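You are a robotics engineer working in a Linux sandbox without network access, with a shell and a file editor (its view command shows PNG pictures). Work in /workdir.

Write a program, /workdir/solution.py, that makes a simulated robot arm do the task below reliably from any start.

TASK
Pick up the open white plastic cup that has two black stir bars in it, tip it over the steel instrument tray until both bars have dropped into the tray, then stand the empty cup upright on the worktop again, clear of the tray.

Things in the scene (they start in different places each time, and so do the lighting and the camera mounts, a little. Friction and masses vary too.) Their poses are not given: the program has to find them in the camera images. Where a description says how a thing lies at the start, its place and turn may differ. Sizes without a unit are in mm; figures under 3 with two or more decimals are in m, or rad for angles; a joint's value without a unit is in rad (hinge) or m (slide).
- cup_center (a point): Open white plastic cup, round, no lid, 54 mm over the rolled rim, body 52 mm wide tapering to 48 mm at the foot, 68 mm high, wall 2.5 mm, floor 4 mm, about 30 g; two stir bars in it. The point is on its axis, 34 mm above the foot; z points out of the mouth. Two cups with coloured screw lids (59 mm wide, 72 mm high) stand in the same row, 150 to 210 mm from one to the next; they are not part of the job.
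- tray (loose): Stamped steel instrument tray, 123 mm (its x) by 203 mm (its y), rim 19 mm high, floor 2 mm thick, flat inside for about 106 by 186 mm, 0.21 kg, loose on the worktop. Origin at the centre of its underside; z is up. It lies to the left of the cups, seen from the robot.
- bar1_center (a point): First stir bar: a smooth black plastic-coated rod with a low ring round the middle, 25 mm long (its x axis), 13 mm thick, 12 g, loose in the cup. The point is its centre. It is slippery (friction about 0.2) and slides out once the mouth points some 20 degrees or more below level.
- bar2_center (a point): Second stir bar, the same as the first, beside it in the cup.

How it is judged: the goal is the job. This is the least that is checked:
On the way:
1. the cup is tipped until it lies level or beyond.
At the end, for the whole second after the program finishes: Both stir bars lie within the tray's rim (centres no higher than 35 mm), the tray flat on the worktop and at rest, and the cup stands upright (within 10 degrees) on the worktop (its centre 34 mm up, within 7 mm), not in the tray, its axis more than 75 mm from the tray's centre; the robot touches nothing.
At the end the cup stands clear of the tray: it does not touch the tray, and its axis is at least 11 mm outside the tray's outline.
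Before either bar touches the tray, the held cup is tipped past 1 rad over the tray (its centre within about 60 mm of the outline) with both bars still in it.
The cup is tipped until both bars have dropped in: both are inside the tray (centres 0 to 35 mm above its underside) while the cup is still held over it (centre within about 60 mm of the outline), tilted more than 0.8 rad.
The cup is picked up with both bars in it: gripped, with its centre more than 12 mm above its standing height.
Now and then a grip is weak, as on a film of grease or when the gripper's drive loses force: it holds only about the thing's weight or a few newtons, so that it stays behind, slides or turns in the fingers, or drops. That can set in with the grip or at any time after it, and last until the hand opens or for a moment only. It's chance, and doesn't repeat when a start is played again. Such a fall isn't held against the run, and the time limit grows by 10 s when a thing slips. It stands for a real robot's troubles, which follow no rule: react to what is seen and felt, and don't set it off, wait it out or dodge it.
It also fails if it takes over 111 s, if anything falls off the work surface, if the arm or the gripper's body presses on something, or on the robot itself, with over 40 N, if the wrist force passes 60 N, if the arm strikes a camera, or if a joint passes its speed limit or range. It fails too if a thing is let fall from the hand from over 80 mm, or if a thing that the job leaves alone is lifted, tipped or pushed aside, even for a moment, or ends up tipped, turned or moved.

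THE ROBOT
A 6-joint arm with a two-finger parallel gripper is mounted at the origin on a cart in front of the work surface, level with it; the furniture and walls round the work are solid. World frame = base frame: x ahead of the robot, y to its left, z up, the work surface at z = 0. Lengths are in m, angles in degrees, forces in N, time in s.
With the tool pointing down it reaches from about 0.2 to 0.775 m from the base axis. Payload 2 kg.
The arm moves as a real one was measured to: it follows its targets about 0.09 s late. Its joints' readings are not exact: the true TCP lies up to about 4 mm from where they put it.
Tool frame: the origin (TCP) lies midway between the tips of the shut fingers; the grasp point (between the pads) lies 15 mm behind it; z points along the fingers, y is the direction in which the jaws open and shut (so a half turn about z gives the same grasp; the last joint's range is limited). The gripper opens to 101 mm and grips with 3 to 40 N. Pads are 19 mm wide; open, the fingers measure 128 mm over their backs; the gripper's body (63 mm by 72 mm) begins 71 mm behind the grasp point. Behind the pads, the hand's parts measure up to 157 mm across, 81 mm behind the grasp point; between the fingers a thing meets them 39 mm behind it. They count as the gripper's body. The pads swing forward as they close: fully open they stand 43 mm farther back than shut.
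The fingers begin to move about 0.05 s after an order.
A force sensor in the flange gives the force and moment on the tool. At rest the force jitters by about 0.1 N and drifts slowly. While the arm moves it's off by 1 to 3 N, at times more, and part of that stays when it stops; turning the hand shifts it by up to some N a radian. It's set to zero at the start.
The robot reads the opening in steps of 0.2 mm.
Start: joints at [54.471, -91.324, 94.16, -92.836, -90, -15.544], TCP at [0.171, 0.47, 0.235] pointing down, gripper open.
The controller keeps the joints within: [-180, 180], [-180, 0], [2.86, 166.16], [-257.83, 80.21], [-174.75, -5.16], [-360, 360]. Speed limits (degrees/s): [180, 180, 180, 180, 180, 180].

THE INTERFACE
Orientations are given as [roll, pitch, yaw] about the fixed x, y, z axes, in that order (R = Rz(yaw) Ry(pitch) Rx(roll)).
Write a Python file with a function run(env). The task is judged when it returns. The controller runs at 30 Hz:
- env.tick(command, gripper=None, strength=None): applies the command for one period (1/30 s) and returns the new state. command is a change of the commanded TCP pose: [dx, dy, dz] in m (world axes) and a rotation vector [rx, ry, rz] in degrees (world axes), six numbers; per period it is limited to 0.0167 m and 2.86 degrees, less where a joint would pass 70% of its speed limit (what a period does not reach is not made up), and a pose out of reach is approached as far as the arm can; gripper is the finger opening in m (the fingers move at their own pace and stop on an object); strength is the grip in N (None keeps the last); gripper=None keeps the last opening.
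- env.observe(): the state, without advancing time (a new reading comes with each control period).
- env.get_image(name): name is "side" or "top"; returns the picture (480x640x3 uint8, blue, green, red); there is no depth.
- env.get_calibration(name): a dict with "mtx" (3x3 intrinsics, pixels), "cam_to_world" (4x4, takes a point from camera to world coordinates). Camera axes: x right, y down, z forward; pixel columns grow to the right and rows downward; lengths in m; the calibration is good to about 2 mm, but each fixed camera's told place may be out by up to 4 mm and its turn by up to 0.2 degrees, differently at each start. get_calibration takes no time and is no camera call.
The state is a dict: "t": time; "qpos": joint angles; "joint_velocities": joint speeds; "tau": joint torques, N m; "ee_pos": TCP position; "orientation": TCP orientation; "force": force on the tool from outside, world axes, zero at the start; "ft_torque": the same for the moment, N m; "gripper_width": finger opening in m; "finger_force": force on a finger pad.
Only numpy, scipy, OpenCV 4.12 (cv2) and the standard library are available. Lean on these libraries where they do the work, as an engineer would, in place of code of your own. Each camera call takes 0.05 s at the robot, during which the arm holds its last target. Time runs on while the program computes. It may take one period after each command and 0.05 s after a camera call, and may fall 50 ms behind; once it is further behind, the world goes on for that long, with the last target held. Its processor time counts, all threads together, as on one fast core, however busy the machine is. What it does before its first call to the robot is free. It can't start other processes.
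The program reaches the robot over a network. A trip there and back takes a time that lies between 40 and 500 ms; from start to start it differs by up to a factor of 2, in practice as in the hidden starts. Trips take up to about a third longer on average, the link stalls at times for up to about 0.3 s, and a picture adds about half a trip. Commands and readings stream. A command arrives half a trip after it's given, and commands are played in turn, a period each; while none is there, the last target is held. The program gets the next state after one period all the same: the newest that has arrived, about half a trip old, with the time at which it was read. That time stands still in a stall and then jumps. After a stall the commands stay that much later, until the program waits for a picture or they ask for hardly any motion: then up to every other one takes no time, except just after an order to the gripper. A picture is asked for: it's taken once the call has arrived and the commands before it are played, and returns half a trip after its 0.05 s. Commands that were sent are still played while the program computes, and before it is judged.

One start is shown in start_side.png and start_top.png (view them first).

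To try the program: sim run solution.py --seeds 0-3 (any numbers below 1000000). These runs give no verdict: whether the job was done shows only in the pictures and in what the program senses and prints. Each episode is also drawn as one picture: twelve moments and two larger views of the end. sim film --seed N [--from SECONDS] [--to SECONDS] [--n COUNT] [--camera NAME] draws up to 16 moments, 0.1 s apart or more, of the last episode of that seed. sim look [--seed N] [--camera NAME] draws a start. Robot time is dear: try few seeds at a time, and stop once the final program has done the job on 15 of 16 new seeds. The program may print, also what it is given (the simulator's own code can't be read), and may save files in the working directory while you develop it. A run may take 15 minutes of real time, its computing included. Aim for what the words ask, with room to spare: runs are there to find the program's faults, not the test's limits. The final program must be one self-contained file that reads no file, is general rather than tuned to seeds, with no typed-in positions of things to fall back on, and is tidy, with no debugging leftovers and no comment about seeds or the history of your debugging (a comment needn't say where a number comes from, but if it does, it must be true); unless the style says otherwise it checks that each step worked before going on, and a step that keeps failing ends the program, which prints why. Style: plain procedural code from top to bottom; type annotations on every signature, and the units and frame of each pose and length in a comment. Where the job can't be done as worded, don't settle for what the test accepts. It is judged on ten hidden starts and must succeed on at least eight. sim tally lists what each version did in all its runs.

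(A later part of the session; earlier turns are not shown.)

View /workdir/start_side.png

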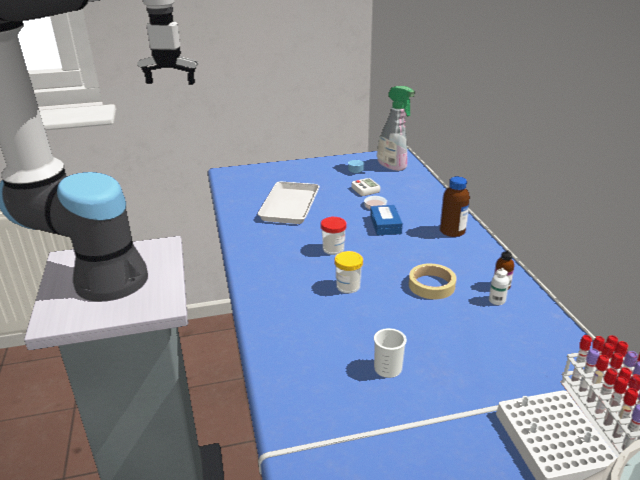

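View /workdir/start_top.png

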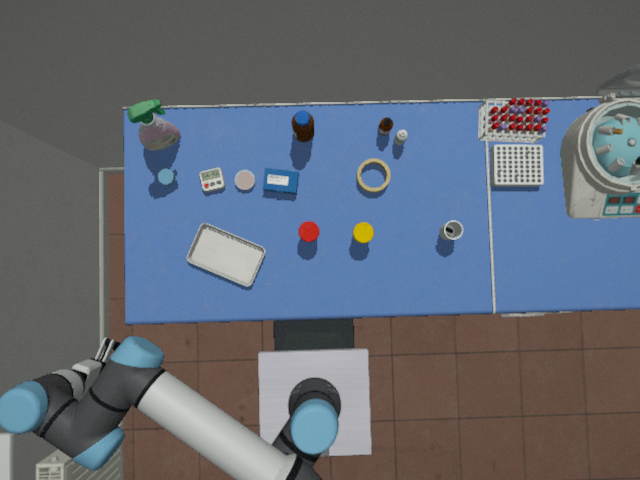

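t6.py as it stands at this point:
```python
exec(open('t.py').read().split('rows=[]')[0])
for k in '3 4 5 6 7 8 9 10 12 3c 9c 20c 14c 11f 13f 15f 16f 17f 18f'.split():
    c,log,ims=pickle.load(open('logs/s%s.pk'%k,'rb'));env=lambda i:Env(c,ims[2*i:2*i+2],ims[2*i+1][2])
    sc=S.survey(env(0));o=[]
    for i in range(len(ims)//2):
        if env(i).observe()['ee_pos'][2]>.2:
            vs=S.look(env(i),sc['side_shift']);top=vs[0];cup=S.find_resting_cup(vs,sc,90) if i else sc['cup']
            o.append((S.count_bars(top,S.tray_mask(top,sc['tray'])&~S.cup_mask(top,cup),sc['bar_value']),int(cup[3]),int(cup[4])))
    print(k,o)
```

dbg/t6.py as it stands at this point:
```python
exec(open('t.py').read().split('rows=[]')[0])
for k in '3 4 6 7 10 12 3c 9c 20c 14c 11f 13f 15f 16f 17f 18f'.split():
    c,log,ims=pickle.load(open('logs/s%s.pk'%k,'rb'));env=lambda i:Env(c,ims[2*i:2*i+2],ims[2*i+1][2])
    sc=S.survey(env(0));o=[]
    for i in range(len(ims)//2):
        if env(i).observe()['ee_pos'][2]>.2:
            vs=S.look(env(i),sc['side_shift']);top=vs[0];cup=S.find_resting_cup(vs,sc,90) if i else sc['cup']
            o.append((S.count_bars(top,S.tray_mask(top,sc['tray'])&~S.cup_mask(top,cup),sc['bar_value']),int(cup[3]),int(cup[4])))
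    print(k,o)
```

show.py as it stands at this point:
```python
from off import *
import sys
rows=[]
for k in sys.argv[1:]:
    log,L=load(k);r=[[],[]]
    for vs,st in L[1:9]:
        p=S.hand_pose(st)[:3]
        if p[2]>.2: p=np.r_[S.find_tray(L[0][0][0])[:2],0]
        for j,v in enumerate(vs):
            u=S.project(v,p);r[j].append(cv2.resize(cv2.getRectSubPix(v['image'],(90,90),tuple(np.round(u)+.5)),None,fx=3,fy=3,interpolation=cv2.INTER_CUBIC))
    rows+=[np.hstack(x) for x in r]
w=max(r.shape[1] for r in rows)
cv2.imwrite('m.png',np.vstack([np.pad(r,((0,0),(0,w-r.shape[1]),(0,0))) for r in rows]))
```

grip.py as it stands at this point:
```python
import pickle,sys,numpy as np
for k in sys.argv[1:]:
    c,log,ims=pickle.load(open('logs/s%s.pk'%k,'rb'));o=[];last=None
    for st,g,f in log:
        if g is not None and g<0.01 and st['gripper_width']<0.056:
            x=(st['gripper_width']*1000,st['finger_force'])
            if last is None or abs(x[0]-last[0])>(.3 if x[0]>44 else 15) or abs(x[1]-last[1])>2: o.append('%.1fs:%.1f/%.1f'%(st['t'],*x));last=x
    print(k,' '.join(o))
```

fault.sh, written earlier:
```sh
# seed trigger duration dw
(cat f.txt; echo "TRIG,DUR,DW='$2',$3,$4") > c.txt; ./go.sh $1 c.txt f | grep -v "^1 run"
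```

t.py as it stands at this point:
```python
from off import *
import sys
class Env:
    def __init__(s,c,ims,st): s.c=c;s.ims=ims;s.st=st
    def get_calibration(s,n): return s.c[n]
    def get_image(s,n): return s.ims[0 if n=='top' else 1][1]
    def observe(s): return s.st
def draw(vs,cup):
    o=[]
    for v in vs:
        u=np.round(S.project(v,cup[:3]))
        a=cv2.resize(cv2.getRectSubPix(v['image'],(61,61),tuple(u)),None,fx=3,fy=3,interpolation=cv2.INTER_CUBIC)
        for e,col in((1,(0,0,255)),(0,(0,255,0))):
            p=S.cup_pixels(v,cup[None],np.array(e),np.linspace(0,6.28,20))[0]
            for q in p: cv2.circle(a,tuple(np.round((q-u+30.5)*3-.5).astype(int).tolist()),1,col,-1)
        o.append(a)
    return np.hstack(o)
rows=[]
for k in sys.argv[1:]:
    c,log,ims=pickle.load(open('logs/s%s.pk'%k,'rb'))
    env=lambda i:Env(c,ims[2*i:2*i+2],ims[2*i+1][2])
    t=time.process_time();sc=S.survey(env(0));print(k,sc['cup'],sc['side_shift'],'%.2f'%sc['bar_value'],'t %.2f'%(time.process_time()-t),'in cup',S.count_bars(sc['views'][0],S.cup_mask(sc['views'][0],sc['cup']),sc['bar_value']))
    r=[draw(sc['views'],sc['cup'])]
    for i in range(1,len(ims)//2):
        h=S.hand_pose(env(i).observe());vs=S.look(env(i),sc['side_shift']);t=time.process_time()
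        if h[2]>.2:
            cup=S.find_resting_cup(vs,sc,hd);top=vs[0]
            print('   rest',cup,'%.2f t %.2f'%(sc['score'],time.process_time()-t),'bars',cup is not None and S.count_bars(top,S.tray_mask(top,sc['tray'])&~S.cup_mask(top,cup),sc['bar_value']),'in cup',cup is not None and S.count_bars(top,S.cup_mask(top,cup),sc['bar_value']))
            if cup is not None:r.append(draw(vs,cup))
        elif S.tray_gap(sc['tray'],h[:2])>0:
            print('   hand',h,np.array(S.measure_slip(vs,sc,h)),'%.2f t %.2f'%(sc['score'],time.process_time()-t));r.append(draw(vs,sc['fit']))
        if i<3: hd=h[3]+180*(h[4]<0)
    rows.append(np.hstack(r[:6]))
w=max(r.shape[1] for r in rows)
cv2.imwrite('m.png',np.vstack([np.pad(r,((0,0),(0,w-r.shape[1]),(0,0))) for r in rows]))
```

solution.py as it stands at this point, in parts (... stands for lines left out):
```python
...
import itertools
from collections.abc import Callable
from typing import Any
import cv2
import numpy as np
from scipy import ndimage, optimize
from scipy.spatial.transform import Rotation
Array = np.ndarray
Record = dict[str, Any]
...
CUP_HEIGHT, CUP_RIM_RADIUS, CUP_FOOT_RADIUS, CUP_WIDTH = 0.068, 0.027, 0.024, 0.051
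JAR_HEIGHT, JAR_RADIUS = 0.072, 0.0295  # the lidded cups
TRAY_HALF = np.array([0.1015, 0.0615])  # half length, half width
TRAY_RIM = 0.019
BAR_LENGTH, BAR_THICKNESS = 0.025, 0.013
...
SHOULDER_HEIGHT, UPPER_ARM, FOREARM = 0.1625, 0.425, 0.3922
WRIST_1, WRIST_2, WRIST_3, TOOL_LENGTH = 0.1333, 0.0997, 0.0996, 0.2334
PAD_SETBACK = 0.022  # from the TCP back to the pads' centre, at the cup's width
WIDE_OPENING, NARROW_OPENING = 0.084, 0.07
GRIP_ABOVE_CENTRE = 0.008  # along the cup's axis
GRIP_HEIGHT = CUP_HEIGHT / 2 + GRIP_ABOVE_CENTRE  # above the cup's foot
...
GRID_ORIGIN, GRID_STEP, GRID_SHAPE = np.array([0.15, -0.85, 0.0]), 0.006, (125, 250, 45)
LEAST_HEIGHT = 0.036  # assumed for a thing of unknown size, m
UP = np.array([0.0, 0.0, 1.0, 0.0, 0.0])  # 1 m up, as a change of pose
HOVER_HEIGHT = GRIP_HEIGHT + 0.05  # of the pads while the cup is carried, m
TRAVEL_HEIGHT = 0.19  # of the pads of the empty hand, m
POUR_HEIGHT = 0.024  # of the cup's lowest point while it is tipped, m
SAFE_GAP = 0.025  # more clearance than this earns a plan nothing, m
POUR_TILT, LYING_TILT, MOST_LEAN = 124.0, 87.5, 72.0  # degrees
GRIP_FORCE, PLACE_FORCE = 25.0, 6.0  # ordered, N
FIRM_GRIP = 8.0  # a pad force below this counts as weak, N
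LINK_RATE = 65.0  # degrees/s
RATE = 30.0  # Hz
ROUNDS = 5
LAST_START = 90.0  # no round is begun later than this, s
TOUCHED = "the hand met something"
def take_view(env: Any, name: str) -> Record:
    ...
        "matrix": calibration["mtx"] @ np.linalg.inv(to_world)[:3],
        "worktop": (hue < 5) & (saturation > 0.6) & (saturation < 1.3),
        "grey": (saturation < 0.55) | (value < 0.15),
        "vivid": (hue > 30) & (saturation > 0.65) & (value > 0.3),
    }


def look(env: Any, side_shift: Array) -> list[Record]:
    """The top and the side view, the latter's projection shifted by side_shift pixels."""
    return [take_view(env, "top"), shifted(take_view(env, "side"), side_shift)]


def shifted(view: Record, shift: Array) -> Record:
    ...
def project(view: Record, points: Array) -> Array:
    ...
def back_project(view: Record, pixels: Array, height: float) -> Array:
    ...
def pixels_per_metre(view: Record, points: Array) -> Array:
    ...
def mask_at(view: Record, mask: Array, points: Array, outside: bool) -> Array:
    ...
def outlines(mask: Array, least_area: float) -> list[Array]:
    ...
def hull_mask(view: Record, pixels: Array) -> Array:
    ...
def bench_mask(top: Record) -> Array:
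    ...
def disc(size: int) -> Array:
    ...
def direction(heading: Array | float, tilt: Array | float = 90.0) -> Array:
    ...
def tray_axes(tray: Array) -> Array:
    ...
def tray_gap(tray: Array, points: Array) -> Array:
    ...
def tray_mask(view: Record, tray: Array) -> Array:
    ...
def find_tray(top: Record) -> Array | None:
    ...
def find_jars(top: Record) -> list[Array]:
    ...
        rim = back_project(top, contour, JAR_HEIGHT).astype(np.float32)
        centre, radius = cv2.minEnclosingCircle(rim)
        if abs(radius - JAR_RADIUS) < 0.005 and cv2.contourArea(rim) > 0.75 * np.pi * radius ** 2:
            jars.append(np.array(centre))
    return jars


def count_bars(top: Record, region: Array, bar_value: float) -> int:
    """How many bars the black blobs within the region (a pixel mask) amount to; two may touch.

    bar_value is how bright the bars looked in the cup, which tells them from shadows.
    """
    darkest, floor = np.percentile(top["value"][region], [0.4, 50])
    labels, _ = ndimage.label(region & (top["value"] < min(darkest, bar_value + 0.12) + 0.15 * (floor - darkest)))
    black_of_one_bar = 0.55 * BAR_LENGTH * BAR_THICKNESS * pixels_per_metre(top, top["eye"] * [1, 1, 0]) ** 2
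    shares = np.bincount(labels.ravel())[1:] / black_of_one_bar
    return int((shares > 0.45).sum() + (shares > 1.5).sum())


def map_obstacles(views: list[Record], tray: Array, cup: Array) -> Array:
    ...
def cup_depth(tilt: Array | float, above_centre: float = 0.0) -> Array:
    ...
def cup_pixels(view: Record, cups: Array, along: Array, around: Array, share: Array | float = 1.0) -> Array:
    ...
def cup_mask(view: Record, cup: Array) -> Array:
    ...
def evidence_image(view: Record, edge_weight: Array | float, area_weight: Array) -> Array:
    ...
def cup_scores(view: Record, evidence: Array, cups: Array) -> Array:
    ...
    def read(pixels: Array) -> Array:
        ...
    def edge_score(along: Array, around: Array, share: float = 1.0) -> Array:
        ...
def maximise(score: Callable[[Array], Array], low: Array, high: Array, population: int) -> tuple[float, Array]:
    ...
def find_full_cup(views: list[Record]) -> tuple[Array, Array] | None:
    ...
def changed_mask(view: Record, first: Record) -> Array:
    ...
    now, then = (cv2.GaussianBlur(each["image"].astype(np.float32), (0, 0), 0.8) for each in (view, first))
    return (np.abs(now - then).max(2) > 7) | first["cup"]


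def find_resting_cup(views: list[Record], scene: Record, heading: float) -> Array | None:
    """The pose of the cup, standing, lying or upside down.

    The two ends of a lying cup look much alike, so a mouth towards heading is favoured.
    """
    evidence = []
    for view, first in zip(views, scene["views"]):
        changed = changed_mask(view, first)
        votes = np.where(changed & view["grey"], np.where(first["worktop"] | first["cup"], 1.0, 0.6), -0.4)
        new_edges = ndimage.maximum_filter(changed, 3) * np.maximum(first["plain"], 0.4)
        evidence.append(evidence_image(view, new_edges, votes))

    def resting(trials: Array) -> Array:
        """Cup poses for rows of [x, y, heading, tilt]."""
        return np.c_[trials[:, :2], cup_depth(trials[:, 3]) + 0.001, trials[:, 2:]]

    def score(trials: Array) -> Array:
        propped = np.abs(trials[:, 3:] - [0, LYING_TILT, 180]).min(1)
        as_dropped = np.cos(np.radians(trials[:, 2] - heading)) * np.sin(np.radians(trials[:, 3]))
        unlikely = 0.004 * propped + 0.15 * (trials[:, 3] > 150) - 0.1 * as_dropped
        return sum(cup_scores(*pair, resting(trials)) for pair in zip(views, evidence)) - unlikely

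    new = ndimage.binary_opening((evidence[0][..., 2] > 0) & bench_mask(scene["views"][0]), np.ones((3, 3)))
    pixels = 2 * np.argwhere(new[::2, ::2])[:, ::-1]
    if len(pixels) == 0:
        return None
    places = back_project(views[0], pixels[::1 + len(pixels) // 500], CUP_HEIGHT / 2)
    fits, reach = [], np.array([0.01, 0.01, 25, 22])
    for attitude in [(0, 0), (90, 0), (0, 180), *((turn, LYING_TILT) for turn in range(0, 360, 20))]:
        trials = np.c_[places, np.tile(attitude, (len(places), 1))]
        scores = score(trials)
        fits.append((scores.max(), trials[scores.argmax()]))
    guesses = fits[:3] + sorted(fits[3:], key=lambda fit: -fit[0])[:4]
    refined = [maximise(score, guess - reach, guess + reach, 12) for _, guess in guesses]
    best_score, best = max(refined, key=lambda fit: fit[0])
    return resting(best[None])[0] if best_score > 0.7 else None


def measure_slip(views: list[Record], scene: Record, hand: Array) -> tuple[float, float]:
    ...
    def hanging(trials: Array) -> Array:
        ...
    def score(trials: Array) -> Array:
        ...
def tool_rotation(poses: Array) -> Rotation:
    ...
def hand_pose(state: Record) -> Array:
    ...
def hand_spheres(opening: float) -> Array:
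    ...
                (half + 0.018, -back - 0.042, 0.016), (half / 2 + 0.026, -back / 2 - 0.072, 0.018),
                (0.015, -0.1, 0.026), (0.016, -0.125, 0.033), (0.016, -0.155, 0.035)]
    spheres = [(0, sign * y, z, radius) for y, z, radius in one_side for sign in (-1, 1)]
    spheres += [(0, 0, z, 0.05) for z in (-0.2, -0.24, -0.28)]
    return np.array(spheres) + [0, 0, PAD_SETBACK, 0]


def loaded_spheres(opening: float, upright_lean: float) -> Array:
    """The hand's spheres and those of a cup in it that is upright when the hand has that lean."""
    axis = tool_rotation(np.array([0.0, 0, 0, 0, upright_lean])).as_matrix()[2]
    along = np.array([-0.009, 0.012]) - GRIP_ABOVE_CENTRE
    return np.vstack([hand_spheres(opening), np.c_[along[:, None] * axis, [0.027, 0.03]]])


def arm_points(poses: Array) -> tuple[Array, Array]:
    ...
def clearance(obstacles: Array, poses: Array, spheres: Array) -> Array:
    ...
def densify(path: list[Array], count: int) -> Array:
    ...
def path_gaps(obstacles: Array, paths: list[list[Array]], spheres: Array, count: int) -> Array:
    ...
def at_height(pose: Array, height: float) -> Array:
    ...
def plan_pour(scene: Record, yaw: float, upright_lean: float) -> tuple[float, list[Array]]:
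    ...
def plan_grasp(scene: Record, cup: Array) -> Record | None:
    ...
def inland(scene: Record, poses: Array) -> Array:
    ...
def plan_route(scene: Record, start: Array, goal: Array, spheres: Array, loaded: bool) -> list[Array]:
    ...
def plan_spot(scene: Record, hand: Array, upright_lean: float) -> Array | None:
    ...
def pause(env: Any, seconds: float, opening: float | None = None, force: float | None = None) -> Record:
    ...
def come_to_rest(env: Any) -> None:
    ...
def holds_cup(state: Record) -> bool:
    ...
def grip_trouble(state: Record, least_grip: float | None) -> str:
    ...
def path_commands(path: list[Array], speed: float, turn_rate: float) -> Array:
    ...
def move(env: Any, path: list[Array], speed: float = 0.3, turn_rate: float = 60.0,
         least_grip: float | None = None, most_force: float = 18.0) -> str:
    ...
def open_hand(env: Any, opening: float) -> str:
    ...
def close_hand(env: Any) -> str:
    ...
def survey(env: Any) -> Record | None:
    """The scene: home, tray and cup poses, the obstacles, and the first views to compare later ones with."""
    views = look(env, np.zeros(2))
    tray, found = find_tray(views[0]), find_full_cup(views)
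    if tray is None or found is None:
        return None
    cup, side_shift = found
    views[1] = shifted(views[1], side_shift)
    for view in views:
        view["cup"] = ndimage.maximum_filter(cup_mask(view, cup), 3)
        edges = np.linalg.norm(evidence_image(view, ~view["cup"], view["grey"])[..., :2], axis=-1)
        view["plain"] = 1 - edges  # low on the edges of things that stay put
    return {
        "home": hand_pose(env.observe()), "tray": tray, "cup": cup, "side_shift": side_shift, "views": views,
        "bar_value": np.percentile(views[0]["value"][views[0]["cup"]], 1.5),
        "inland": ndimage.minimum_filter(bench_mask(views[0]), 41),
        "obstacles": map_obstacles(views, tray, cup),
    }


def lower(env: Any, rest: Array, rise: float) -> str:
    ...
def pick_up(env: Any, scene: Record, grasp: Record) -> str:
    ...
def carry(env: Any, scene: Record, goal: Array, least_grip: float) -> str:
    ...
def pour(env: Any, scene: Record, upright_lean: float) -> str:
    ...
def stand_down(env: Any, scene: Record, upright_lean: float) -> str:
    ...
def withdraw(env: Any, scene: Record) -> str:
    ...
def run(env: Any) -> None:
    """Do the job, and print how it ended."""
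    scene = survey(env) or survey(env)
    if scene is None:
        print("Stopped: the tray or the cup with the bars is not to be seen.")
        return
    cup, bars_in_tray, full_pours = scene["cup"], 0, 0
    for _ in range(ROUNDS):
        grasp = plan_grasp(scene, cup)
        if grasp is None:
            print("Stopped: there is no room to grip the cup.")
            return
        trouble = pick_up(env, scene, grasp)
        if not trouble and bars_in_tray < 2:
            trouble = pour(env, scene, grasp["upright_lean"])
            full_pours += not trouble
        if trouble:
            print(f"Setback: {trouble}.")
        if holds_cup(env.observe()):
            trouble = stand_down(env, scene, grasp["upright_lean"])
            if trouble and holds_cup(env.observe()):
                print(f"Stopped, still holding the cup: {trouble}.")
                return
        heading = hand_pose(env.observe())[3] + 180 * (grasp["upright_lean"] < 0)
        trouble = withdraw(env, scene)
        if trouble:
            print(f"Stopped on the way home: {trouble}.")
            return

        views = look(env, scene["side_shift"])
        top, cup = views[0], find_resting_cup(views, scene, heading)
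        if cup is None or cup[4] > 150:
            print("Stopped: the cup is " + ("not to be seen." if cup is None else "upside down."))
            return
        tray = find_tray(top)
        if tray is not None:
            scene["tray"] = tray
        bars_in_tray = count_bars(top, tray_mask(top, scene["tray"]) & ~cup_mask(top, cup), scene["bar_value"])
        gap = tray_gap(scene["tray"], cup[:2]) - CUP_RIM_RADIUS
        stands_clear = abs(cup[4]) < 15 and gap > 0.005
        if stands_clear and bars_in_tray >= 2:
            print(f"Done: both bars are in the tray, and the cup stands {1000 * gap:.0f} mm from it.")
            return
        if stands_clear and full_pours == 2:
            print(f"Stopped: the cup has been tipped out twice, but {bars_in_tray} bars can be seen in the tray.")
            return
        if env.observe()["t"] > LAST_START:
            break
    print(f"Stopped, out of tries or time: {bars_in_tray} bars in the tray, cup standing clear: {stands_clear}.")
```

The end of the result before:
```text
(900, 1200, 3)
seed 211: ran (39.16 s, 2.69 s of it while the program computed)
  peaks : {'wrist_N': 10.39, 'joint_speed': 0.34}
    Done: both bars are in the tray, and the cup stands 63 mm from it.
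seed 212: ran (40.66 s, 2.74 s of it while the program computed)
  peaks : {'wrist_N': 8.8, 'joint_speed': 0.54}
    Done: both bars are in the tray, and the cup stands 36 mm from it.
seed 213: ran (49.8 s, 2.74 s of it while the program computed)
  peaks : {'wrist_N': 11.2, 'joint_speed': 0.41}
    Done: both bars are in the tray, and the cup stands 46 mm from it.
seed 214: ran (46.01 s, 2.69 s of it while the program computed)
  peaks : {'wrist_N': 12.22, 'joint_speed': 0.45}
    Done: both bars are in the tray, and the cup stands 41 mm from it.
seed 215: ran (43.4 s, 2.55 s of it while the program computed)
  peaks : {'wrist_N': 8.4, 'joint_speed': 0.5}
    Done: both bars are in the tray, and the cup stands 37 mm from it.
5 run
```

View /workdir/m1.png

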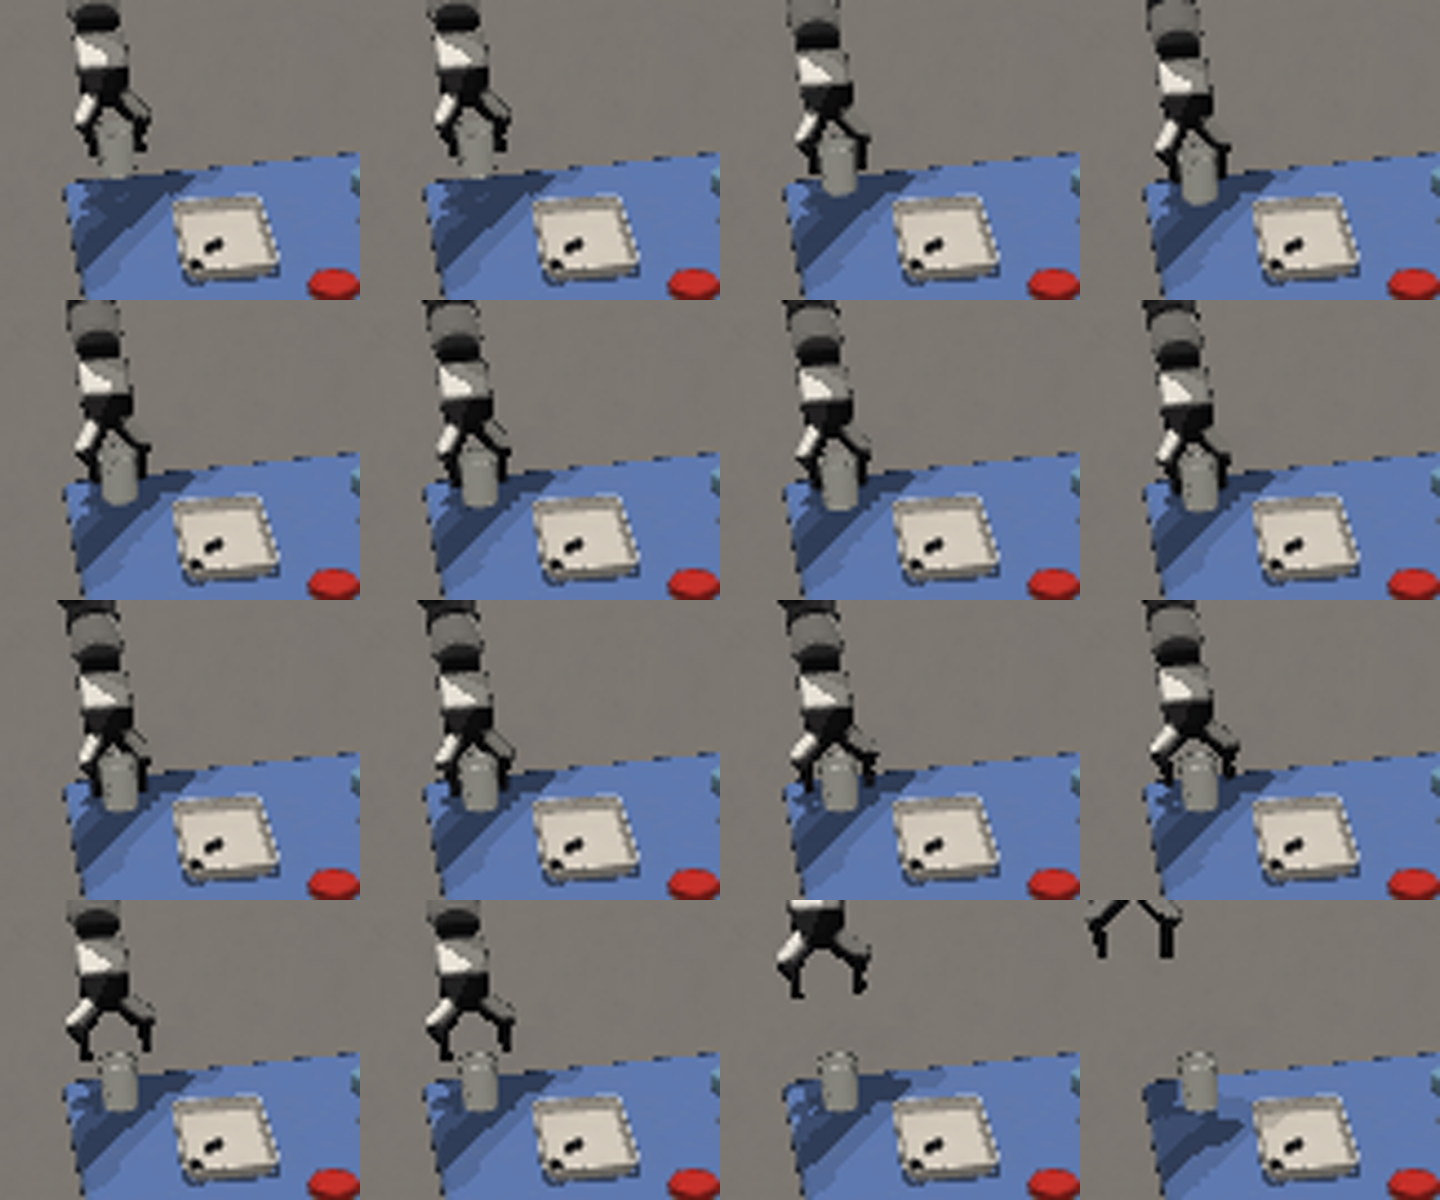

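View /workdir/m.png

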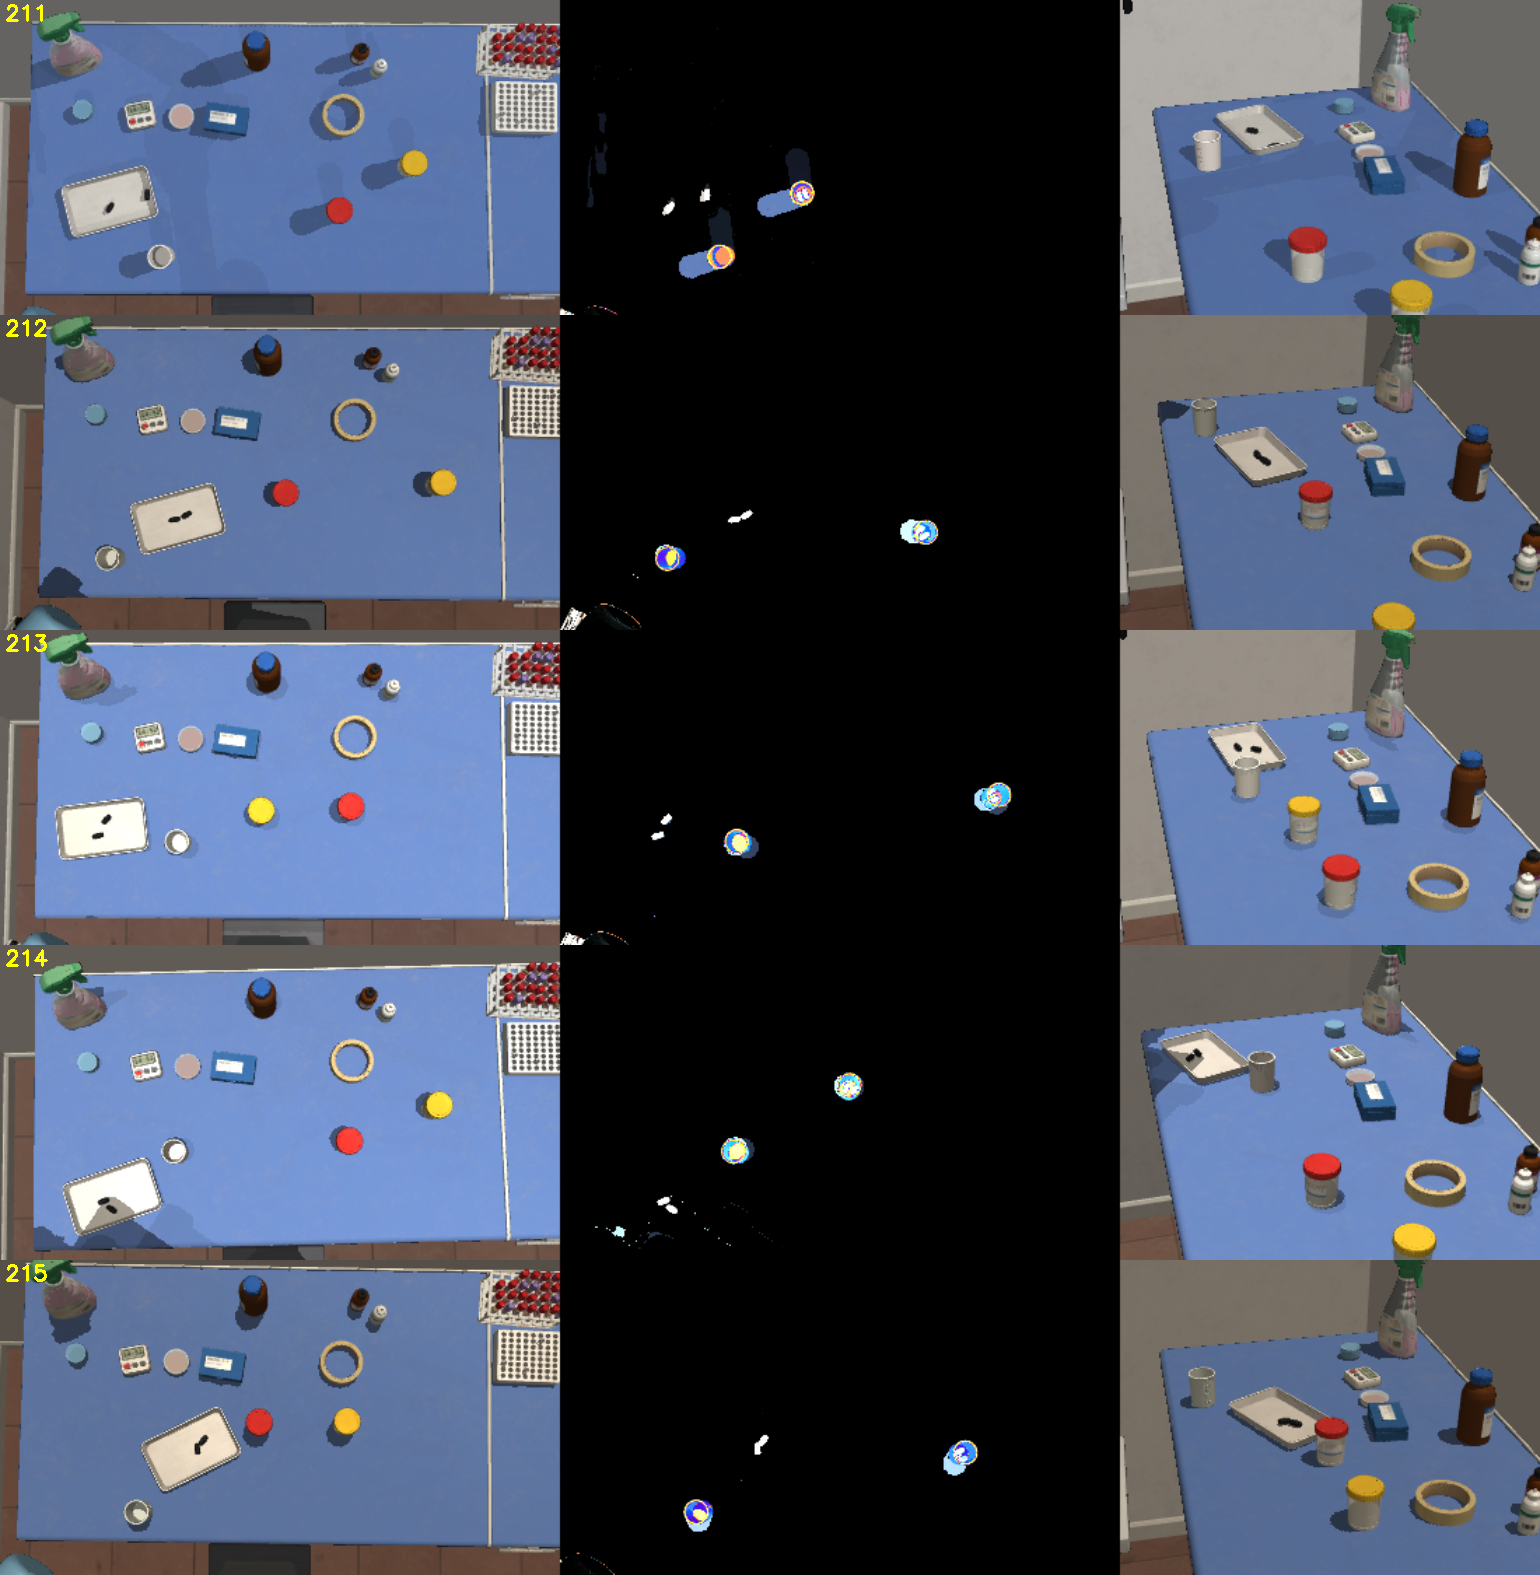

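```bash
cd /workdir; cat > t7.py <<'E'
exec(open('t.py').read().split('rows=[]')[0])
for k in '3c 9c 20c 14c 11f 13f 17f 18f'.split():
    c,log,ims=pickle.load(open('logs/s%s.pk'%k,'rb'));env=lambda i:Env(c,ims[2*i:2*i+2],ims[2*i+1][2])
    sc=S.survey(env(0));h=S.hand_pose(env(1).observe())
    i=next(i for i in range(1,len(ims)//2) if env(i).observe()['ee_pos'][2]>.2)
    cup=S.find_resting_cup(S.look(env(i),sc['side_shift']),sc,h[3]+180*(h[4]<0));g=S.plan_grasp(sc,cup)
    p,L=g['pose'],g['upright_lean'];hv=S.at_height(p,S.HOVER_HEIGHT);hv[4]+=np.clip(L-p[4],-25,25)
    print(k,cup,p,'route',bool(S.plan_route(sc,sc['home'],p,S.hand_spheres(g['opening']),False)),'carry',bool(S.plan_route(sc,hv,S.plan_pour(sc,p[3],L)[1][0],S.loaded_spheres(.051,L),True)))
E
python3 t7.py; sim tally; grep -n "print(\|open(\|seed" solution.py
```

```text
3c [ 0.366  0.331  0.037 66.935 -5.846] [  0.365   0.331   0.045  50.    -55.   ] route True carry True
9c [ 0.475  0.24   0.027 91.535 87.354] [  0.475   0.248   0.034  91.535 -17.354] route True carry True
20c [ 0.387  0.175  0.027 83.544 88.183] [  0.388   0.183   0.034  83.544 -33.183] route True carry True
14c [  0.392   0.36    0.027 304.432  86.386] [  0.396   0.354   0.035 124.432  31.386] route True carry True
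11f [  0.493   0.208   0.026 239.386  87.464] [ 0.489  0.201  0.034 59.386 32.464] route True carry True
13f [  0.529   0.346   0.028 272.615  90.67 ] [ 0.53   0.338  0.035 92.615 35.67 ] route True carry True
17f [  0.328  -0.151   0.028 273.962  90.61 ] [ 0.328 -0.159  0.035 93.962 35.61 ] route True carry True
18f [ 0.434  0.326  0.028 81.315 89.836] [  0.435   0.334   0.035  81.315 -34.836] route True carry True
versions 1-5: 20 runs
version 6, dev.py: 1 runs, on seeds 9; peak wrist force 6 N, highest fall 14 mm, largest shift of a thing to be left alone 0 mm
version 7, dev.py: 1 runs, on seeds 14; peak wrist force 3 N, highest fall 21 mm, largest shift of a thing to be left alone 0 mm
version 8, dev.py: 1 runs, on seeds 20; peak wrist force 6 N, highest fall 25 mm, largest shift of a thing to be left alone 0 mm
version 9, dev.py: 3 runs, on seeds 6,11-12; peak wrist force 12 N, highest fall 21 mm, largest shift of a thing to be left alone 0 mm
version 10, dev.py: 1 runs, on seeds 11; peak wrist force 14 N, highest fall 13 mm, largest shift of a thing to be left alone 0 mm
version 11, dev.py: 1 runs, on seeds 13; peak wrist force 19 N, highest fall 17 mm, largest shift of a thing to be left alone 0 mm
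version 12, dev.py: 1 runs, on seeds 15; peak wrist force 10 N, highest fall 5 mm, largest shift of a thing to be left alone 0 mm
version 13, dev.py: 1 runs, on seeds 16; peak wrist force 12 N, highest fall 11 mm, largest shift of a thing to be left alone 0 mm
version 14, dev.py: 1 runs, on seeds 17; peak wrist force 15 N, highest fall 32 mm, largest shift of a thing to be left alone 0 mm
version 15, dev.py: 1 runs, on seeds 18; peak wrist force 9 N, highest fall 21 mm, largest shift of a thing to be left alone 0 mm
version 16, solution.py: 4 runs, on seeds 100-103; peak wrist force 14 N, highest fall 17 mm, largest shift of a thing to be left alone 0 mm
version 17, solution.py as it stands: 16 runs, on seeds 200-215; peak wrist force 13 N, highest fall 20 mm, largest shift of a thing to be left alone 0 mm
713:        print("Setback: the grip is not firm; gripping again.")
764:        print(f"The cup has turned {tilt:.0f} degrees in the fingers; righting it.")
782:        print("Stopped: the tray or the cup with the bars is not to be seen.")
788:            print("Stopped: there is no room to grip the cup.")
795:            print(f"Setback: {trouble}.")
799:                print(f"Stopped, still holding the cup: {trouble}.")
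804:            print(f"Stopped on the way home: {trouble}.")
810:            print("Stopped: the cup is " + ("not to be seen." if cup is None else "upside down."))
819:            print(f"Done: both bars are in the tray, and the cup stands {1000 * gap:.0f} mm from it.")
822:            print(f"Stopped: the cup has been tipped out twice, but {bars_in_tray} bars can be seen in the tray.")
826:    print(f"Stopped, out of tries or time: {bars_in_tray} bars in the tray, cup standing clear: {stands_clear}.")
```

```bash
cd /workdir; python3 - <<'E'
s=open('solution.py').read()
def rep(a,b,n=1):
    global s
    assert s.count(a)==n,a
    s=s.replace(a,b)
rep("The two ends of a lying cup look much alike, so a mouth towards heading is favoured.","Against the tray the ends of a lying cup look alike, so there a mouth towards heading is favoured.")
rep('''        unlikely = 0.004 * propped + 0.15 * (trials[:, 3] > 150) - 0.1 * as_dropped
''','''        in_tray = tray_gap(scene["tray"], trials[:, :2]) < 0
        unlikely = 0.004 * propped + 0.15 * (trials[:, 3] > 150) - 0.1 * as_dropped * in_tray
''')
rep('''    guesses = fits[:3] + sorted(fits[3:], key=lambda fit: -fit[0])[:4]
    refined = [maximise(score, guess - reach, guess + reach, 12) for _, guess in guesses]
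''','''    on_end = [guess for _, guess in fits[:3]]
    lying = [guess + [0, 0, flip, 0] for _, guess in sorted(fits[3:], key=lambda fit: -fit[0])[:3] for flip in (0, 180)]
    refined = [maximise(score, guess - reach, guess + reach, 12) for guess in on_end + lying]
''')
open('solution.py','w').write(s)
E
python3 t7.py; python3 t6.py
./fault.sh 17 'np.linalg.norm(h[:2]-_F["p"][:2])>.04' 12 0.012
./fault.sh 21 'abs(h[4]-_F["L"])>50' 12 0.012
```

```text
3c [ 0.366  0.331  0.037 66.935 -5.846] [  0.365   0.331   0.045  50.    -55.   ] route True carry True
9c [ 0.475  0.24   0.027 91.535 87.354] [  0.475   0.248   0.034  91.535 -17.354] route True carry True
20c [  0.387   0.175   0.027 443.544  88.183] [  0.388   0.183   0.034  83.544 -33.183] route True carry True
14c [  0.392   0.36    0.027 304.432  86.386] [  0.396   0.354   0.035 124.432  31.386] route True carry True
11f [  0.493   0.208   0.026 239.386  87.464] [ 0.489  0.201  0.034 59.386 32.464] route True carry True
13f [  0.529   0.346   0.028 272.615  90.67 ] [ 0.53   0.338  0.035 92.615 35.67 ] route True carry True
17f [  0.329  -0.152   0.027 455.661  87.06 ] [  0.328  -0.144   0.034  95.661 -17.06 ] route True carry True
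18f [  0.434   0.326   0.028 441.466  89.705] [  0.435   0.334   0.035  81.466 -34.705] route True carry True
3 [(0, 0, 0), (2, 112, 0)]
4 [(0, 0, 0), (2, 70, 0)]
5 [(0, 0, 0), (2, 113, 0)]
6 [(0, 0, 0), (2, 23, -1)]
7 [(0, 0, 0), (2, 15, -1)]
8 [(0, 0, 0), (2, 82, 0)]
9 [(0, 0, 0), (2, 15, 0)]
10 [(0, 0, 0), (2, 72, 0)]
12 [(0, 0, 0), (2, 86, 0)]
3c [(0, 0, 0), (0, 99, -4)]
9c [(0, 0, 0), (0, 450, 87)]
20c [(0, 0, 0), (0, 443, 88)]
14c [(0, 0, 0), (2, 304, 86)]
11f [(0, 0, 0), (0, 239, 87), (2, 19, 0)]
13f [(0, 0, 0), (0, 272, 90), (2, 65, -2)]
15f [(0, 0, 0), (0, 90, 0), (2, 83, -2)]
16f [(0, 0, 0), (0, 104, -1), (2, 21, 0)]
17f [(0, 0, 0), (0, 455, 87), (2, 66, 0)]
18f [(0, 0, 0), (2, 441, 89), (2, 21, -4)]
seed 17: ran (82.73 s, 5.35 s of it while the program computed)
  peaks : {'wrist_N': 12.05, 'joint_speed': 0.54}
    FAULT at 13.7
    Setback: the grip went weak.
    Setback: the grip went weak.
    Done: both bars are in the tray, and the cup stands 62 mm from it.
seed 17 drawn, picture: /workdir/pics/film_53_17.png
seed 21: ran (110.47 s, 6.0 s of it while the program computed)
  peaks : {'wrist_N': 9.15, 'joint_speed': 0.44}
    FAULT at 22.7
    Setback: the grip went weak.
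    Stopped: the cup has been tipped out twice, but 0 bars can be seen in the tray.
seed 21 drawn, picture: /workdir/pics/film_54_21.png
```

```bash
cd /workdir; python3 show.py 21f; python3 grip.py 21f 17f; sim film --seed 21 --from 22.6 --to 25.6 --n 16
```

View /workdir/m.png

View /workdir/pics/film_54_21.png

```text
21f 10.2s:53.7/0.1 10.2s:49.6/9.2 10.2s:49.1/24.5 10.7s:49.1/13.7 22.1s:48.8/30.3 22.1s:48.8/27.9 23.3s:49.4/5.4 23.3s:49.9/0.3 23.3s:53.4/0.0 23.8s:53.7/0.6 23.8s:46.2/0.5 23.8s:42.7/21.9 39.5s:53.7/0.2 39.5s:50.8/14.6 39.6s:50.3/23.3 41.1s:50.0/24.5 59.1s:50.8/9.2 62.6s:50.9/6.8 62.8s:50.9/4.7 63.1s:50.6/4.6 76.3s:55.8/0.1 76.3s:50.0/24.6 97.5s:50.9/7.7 97.7s:50.8/3.0 97.7s:49.2/5.7 97.8s:49.4/3.6 100.5s:48.9/6.6 100.9s:48.9/4.5
17f 9.2s:52.6/0.3 9.2s:50.9/23.9 14.2s:51.8/3.4 14.2s:52.3/0.3 14.7s:55.8/0.0 14.7s:51.5/0.0 14.8s:44.1/0.0 14.9s:25.1/0.0 15.1s:9.3/0.0 29.6s:52.6/0.3 29.6s:50.5/25.4 29.9s:48.9/19.6 30.0s:49.2/7.7 30.0s:49.6/3.0 31.4s:49.4/7.5 32.7s:49.4/5.5 47.7s:53.7/0.3 47.7s:50.0/25.9 70.8s:50.5/7.3 71.0s:50.0/1.6 71.0s:49.6/6.6 71.1s:49.7/4.4 73.8s:49.4/3.7 73.9s:49.4/6.5 74.1s:49.2/4.3
picture: /workdir/pics/part_19_21.png
```

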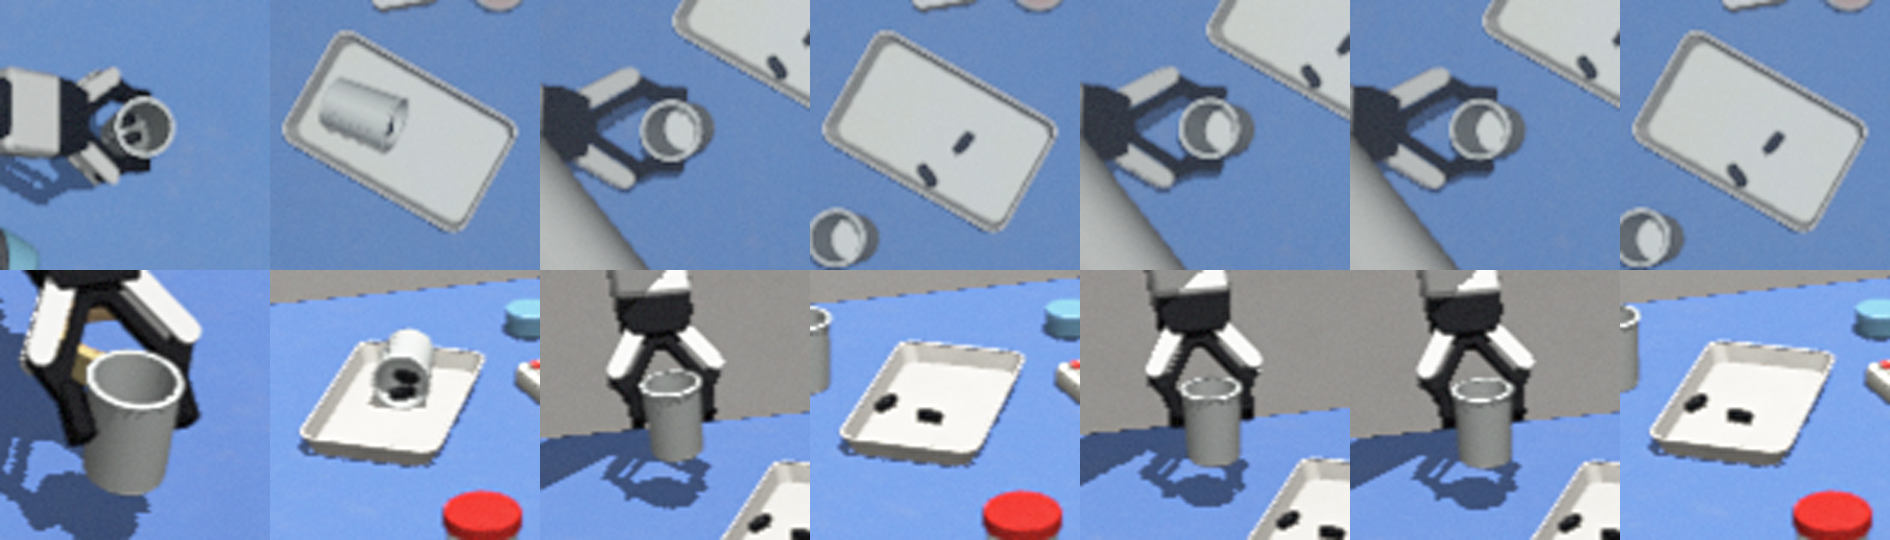

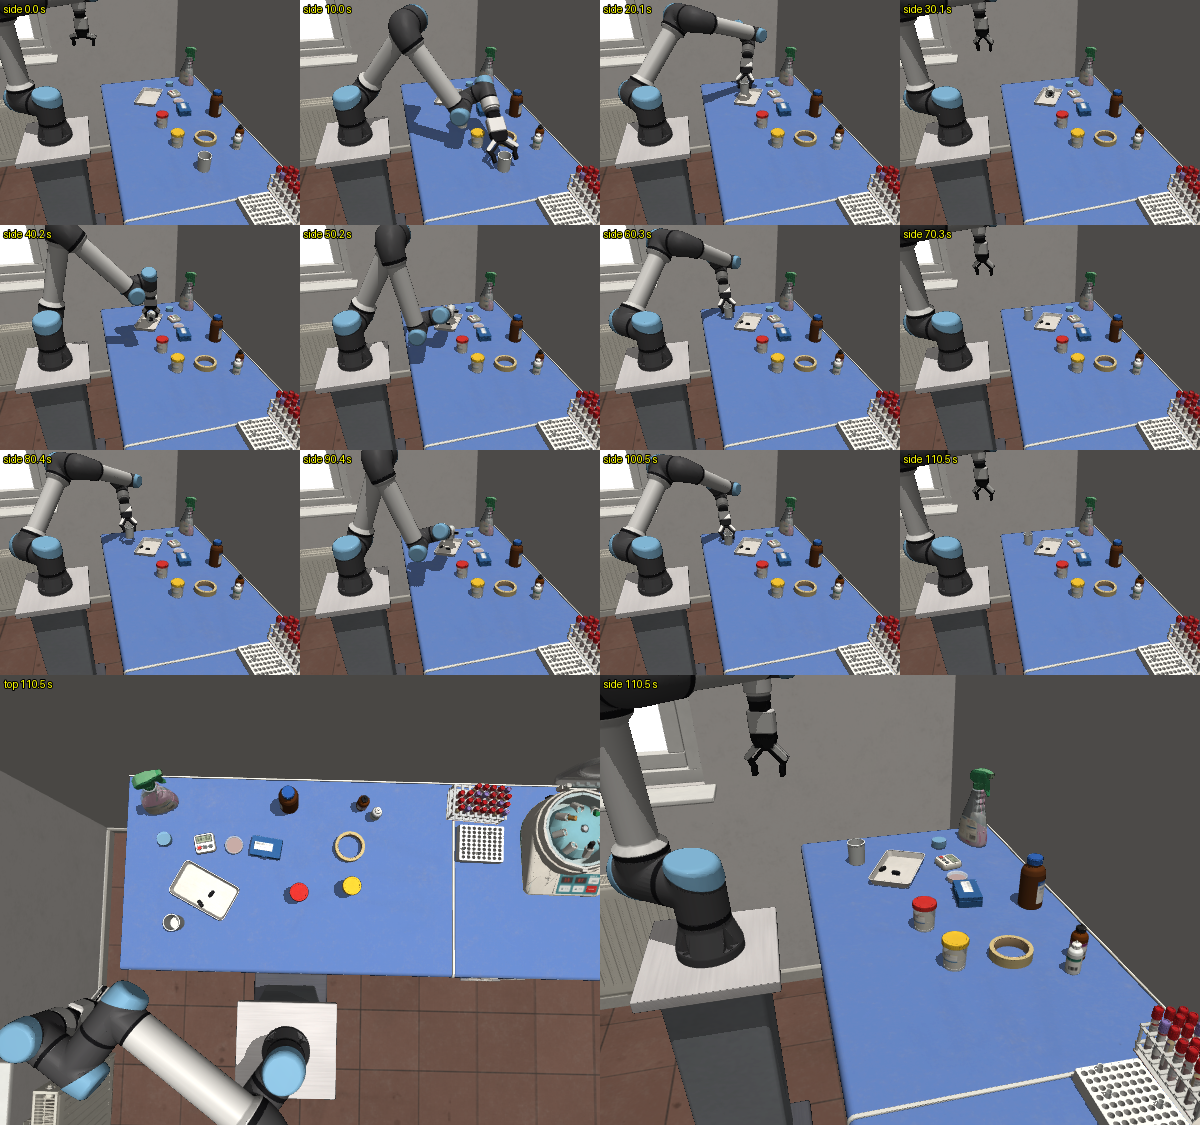

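```bash
cd /workdir; cat > t8.py <<'E'
exec(open('t.py').read().split('rows=[]')[0])
for k in '3 4 5 6 7 8 9 10 12 3c 9c 20c 14c 11f 13f 15f 16f 17f 18f 21f'.split():
    c,log,ims=pickle.load(open('logs/s%s.pk'%k,'rb'));env=lambda i:Env(c,ims[2*i:2*i+2],ims[2*i+1][2])
    sc=S.survey(env(0));o=[]
    for i in range(len(ims)//2):
        if env(i).observe()['ee_pos'][2]>.2:
            vs=S.look(env(i),sc['side_shift']);top=vs[0];cup=S.find_resting_cup(vs,sc,90) if i else sc['cup']
            R=S.tray_mask(top,sc['tray'])&~S.cup_mask(top,cup);V=top['value'];B=sc['views'][0]['value']
            bh=cv2.morphologyEx(V,cv2.MORPH_CLOSE,S.disc(13))
            o.append('%.2f/%.2f r%.2f'%(*np.percentile(V[R],[.4,50]),np.percentile((V/np.minimum(bh,B))[R],.4)))
    print(k,'%.2f'%sc['bar_value'],o)
E
python3 t8.py
```

```text
3 0.07 ['0.59/1.23 r1.00', '0.07/1.22 r0.06']
4 0.08 ['0.52/1.03 r1.00', '0.09/1.03 r0.08']
5 0.08 ['0.55/1.08 r1.00', '0.15/1.08 r0.14']
6 0.31 ['0.54/1.02 r1.00', '0.32/1.02 r0.31']
7 0.11 ['0.55/1.10 r1.00', '0.11/1.10 r0.10']
8 0.07 ['0.55/1.14 r1.00', '0.09/1.14 r0.08']
9 0.01 ['0.46/1.09 r1.00', '0.06/1.09 r0.05']
10 0.12 ['0.60/1.16 r1.00', '0.24/1.16 r0.20']
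12 0.04 ['0.53/1.10 r1.00', '0.07/1.10 r0.06']
3c 0.07 ['0.59/1.23 r1.00', '0.43/1.23 r0.49']
9c 0.01 ['0.46/1.09 r1.00', '0.46/1.09 r0.62']
20c -0.12 ['0.45/1.14 r1.00', '0.45/1.12 r0.56']
14c 0.03 ['0.42/1.09 r1.00', '0.06/1.07 r0.06']
11f -0.03 ['0.46/1.10 r1.00', '0.44/1.05 r0.81', '0.04/1.10 r0.03']
13f 0.22 ['0.63/1.14 r1.00', '0.63/1.12 r0.89', '0.24/1.13 r0.22']
15f 0.26 ['0.51/1.01 r1.00', '0.51/1.01 r0.97', '0.28/1.01 r0.28']
16f 0.06 ['0.52/1.07 r1.00', '0.52/1.07 r0.96', '0.07/1.07 r0.07']
17f 0.18 ['0.49/1.23 r1.00', '0.49/1.23 r0.95', '0.50/1.23 r0.95', '0.21/1.22 r0.17']
18f 0.04 ['0.51/1.19 r1.00', '0.06/1.18 r0.05', '0.06/1.19 r0.05']
21f 0.01 ['0.49/1.12 r1.00', '0.48/1.11 r0.60', '0.30/1.11 r0.27', '0.29/1.11 r0.26']
/workdir/t8.py:10: RuntimeWarning: invalid value encountered in divide
  o.append('%.2f/%.2f r%.2f'%(*np.percentile(V[R],[.4,50]),np.percentile((V/np.minimum(bh,B))[R],.4)))
/workdir/t8.py:10: RuntimeWarning: divide by zero encountered in divide
  o.append('%.2f/%.2f r%.2f'%(*np.percentile(V[R],[.4,50]),np.percentile((V/np.minimum(bh,B))[R],.4)))
```

```bash
cd /workdir; python3 - <<'E'
s=open('solution.py').read()
def rep(a,b,n=1):
    global s
    assert s.count(a)==n,a
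    s=s.replace(a,b)
rep("region: Array, bar_value: float)","region: Array, shade: float)")
rep("    bar_value is how bright the bars looked in the cup, which tells them from shadows.","    shade is the brightness of the empty tray's darkest parts; only what is darker can be a bar.")
rep('''top["value"] < min(darkest, bar_value + 0.12) + 0.15 * (floor - darkest)''','''top["value"] < min(darkest + 0.15 * (floor - darkest), 0.85 * shade)''')
rep('''"bar_value": np.percentile(views[0]["value"][views[0]["cup"]], 1.5),''','''"shade": np.percentile(views[0]["value"][tray_mask(views[0], tray)], 0.4),''')
rep('scene["bar_value"]','scene["shade"]')
rep('''        if stands_clear and full_pours == 2:
            print(f"Stopped: the cup has been tipped out twice, but {bars_in_tray} bars can be seen in the tray.")
            return
        if env.observe()["t"] > LAST_START:
''','''        now = env.observe()["t"]
        if stands_clear and full_pours >= (2 if now < LAST_REPEAT else 1):
            print(f"Stopped: the cup has been tipped right out, but {bars_in_tray} bars can be seen in the tray.")
            return
        if now > LAST_START:
''')
rep("this, s\n","this, s\nLAST_REPEAT = 68.0  # nor a second pour after a complete one, s\n")
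open('solution.py','w').write(s)
d=s.replace("    return int((shares","    print('    ',shares[shares>.15].round(2),end='')\n    return int((shares");open('dbg/solution.py','w').write(d)
E
sed -i "s/bar_value/shade/; s/18f'/18f 21f'/" t6.py; cp t6.py dbg/; python3 dbg/t6.py
```

```text
     []     [0.95 0.95]3 [(0, 0, 0), (2, 112, 0)]
     []     [0.96 0.87]4 [(0, 0, 0), (2, 70, 0)]
     []     [0.95 0.95]5 [(0, 0, 0), (2, 113, 0)]
     []     [1.05 1.  ]6 [(0, 0, 0), (2, 23, -1)]
     []     [0.91 1.1 ]7 [(0, 0, 0), (2, 15, -1)]
     []     [0.94 0.94]8 [(0, 0, 0), (2, 82, 0)]
     []     [0.85 1.04]9 [(0, 0, 0), (2, 15, 0)]
     []     [0.96 1.01]10 [(0, 0, 0), (2, 72, 0)]
     []     [0.91 0.91]12 [(0, 0, 0), (2, 86, 0)]
     []     [1.71]3c [(0, 0, 0), (2, 99, -4)]
     []     []9c [(0, 0, 0), (0, 450, 87)]
     []     []20c [(0, 0, 0), (0, 443, 88)]
     []     [0.96 1.05]14c [(0, 0, 0), (2, 304, 86)]
     []     []     [0.82 0.96]11f [(0, 0, 0), (0, 239, 87), (2, 19, 0)]
     []     []     [0.93 1.06]13f [(0, 0, 0), (0, 272, 90), (2, 65, -2)]
     []     []     [1.05 1.23]15f [(0, 0, 0), (0, 90, 0), (2, 83, -2)]
     []     []     [0.95 0.91]16f [(0, 0, 0), (0, 104, -1), (2, 21, 0)]
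     []     []     []     [1.14 1.19]17f [(0, 0, 0), (0, 111, 1), (0, 20, 0), (2, 89, 0)]
     []     [1.09 0.9 ]     [1.09 0.9 ]18f [(0, 0, 0), (2, 441, 89), (2, 21, -4)]
     []     []     [0.91 1.05]     [0.86 1.05]21f [(0, 0, 0), (0, 75, 95), (2, 66, -6), (2, 82, -4)]
```

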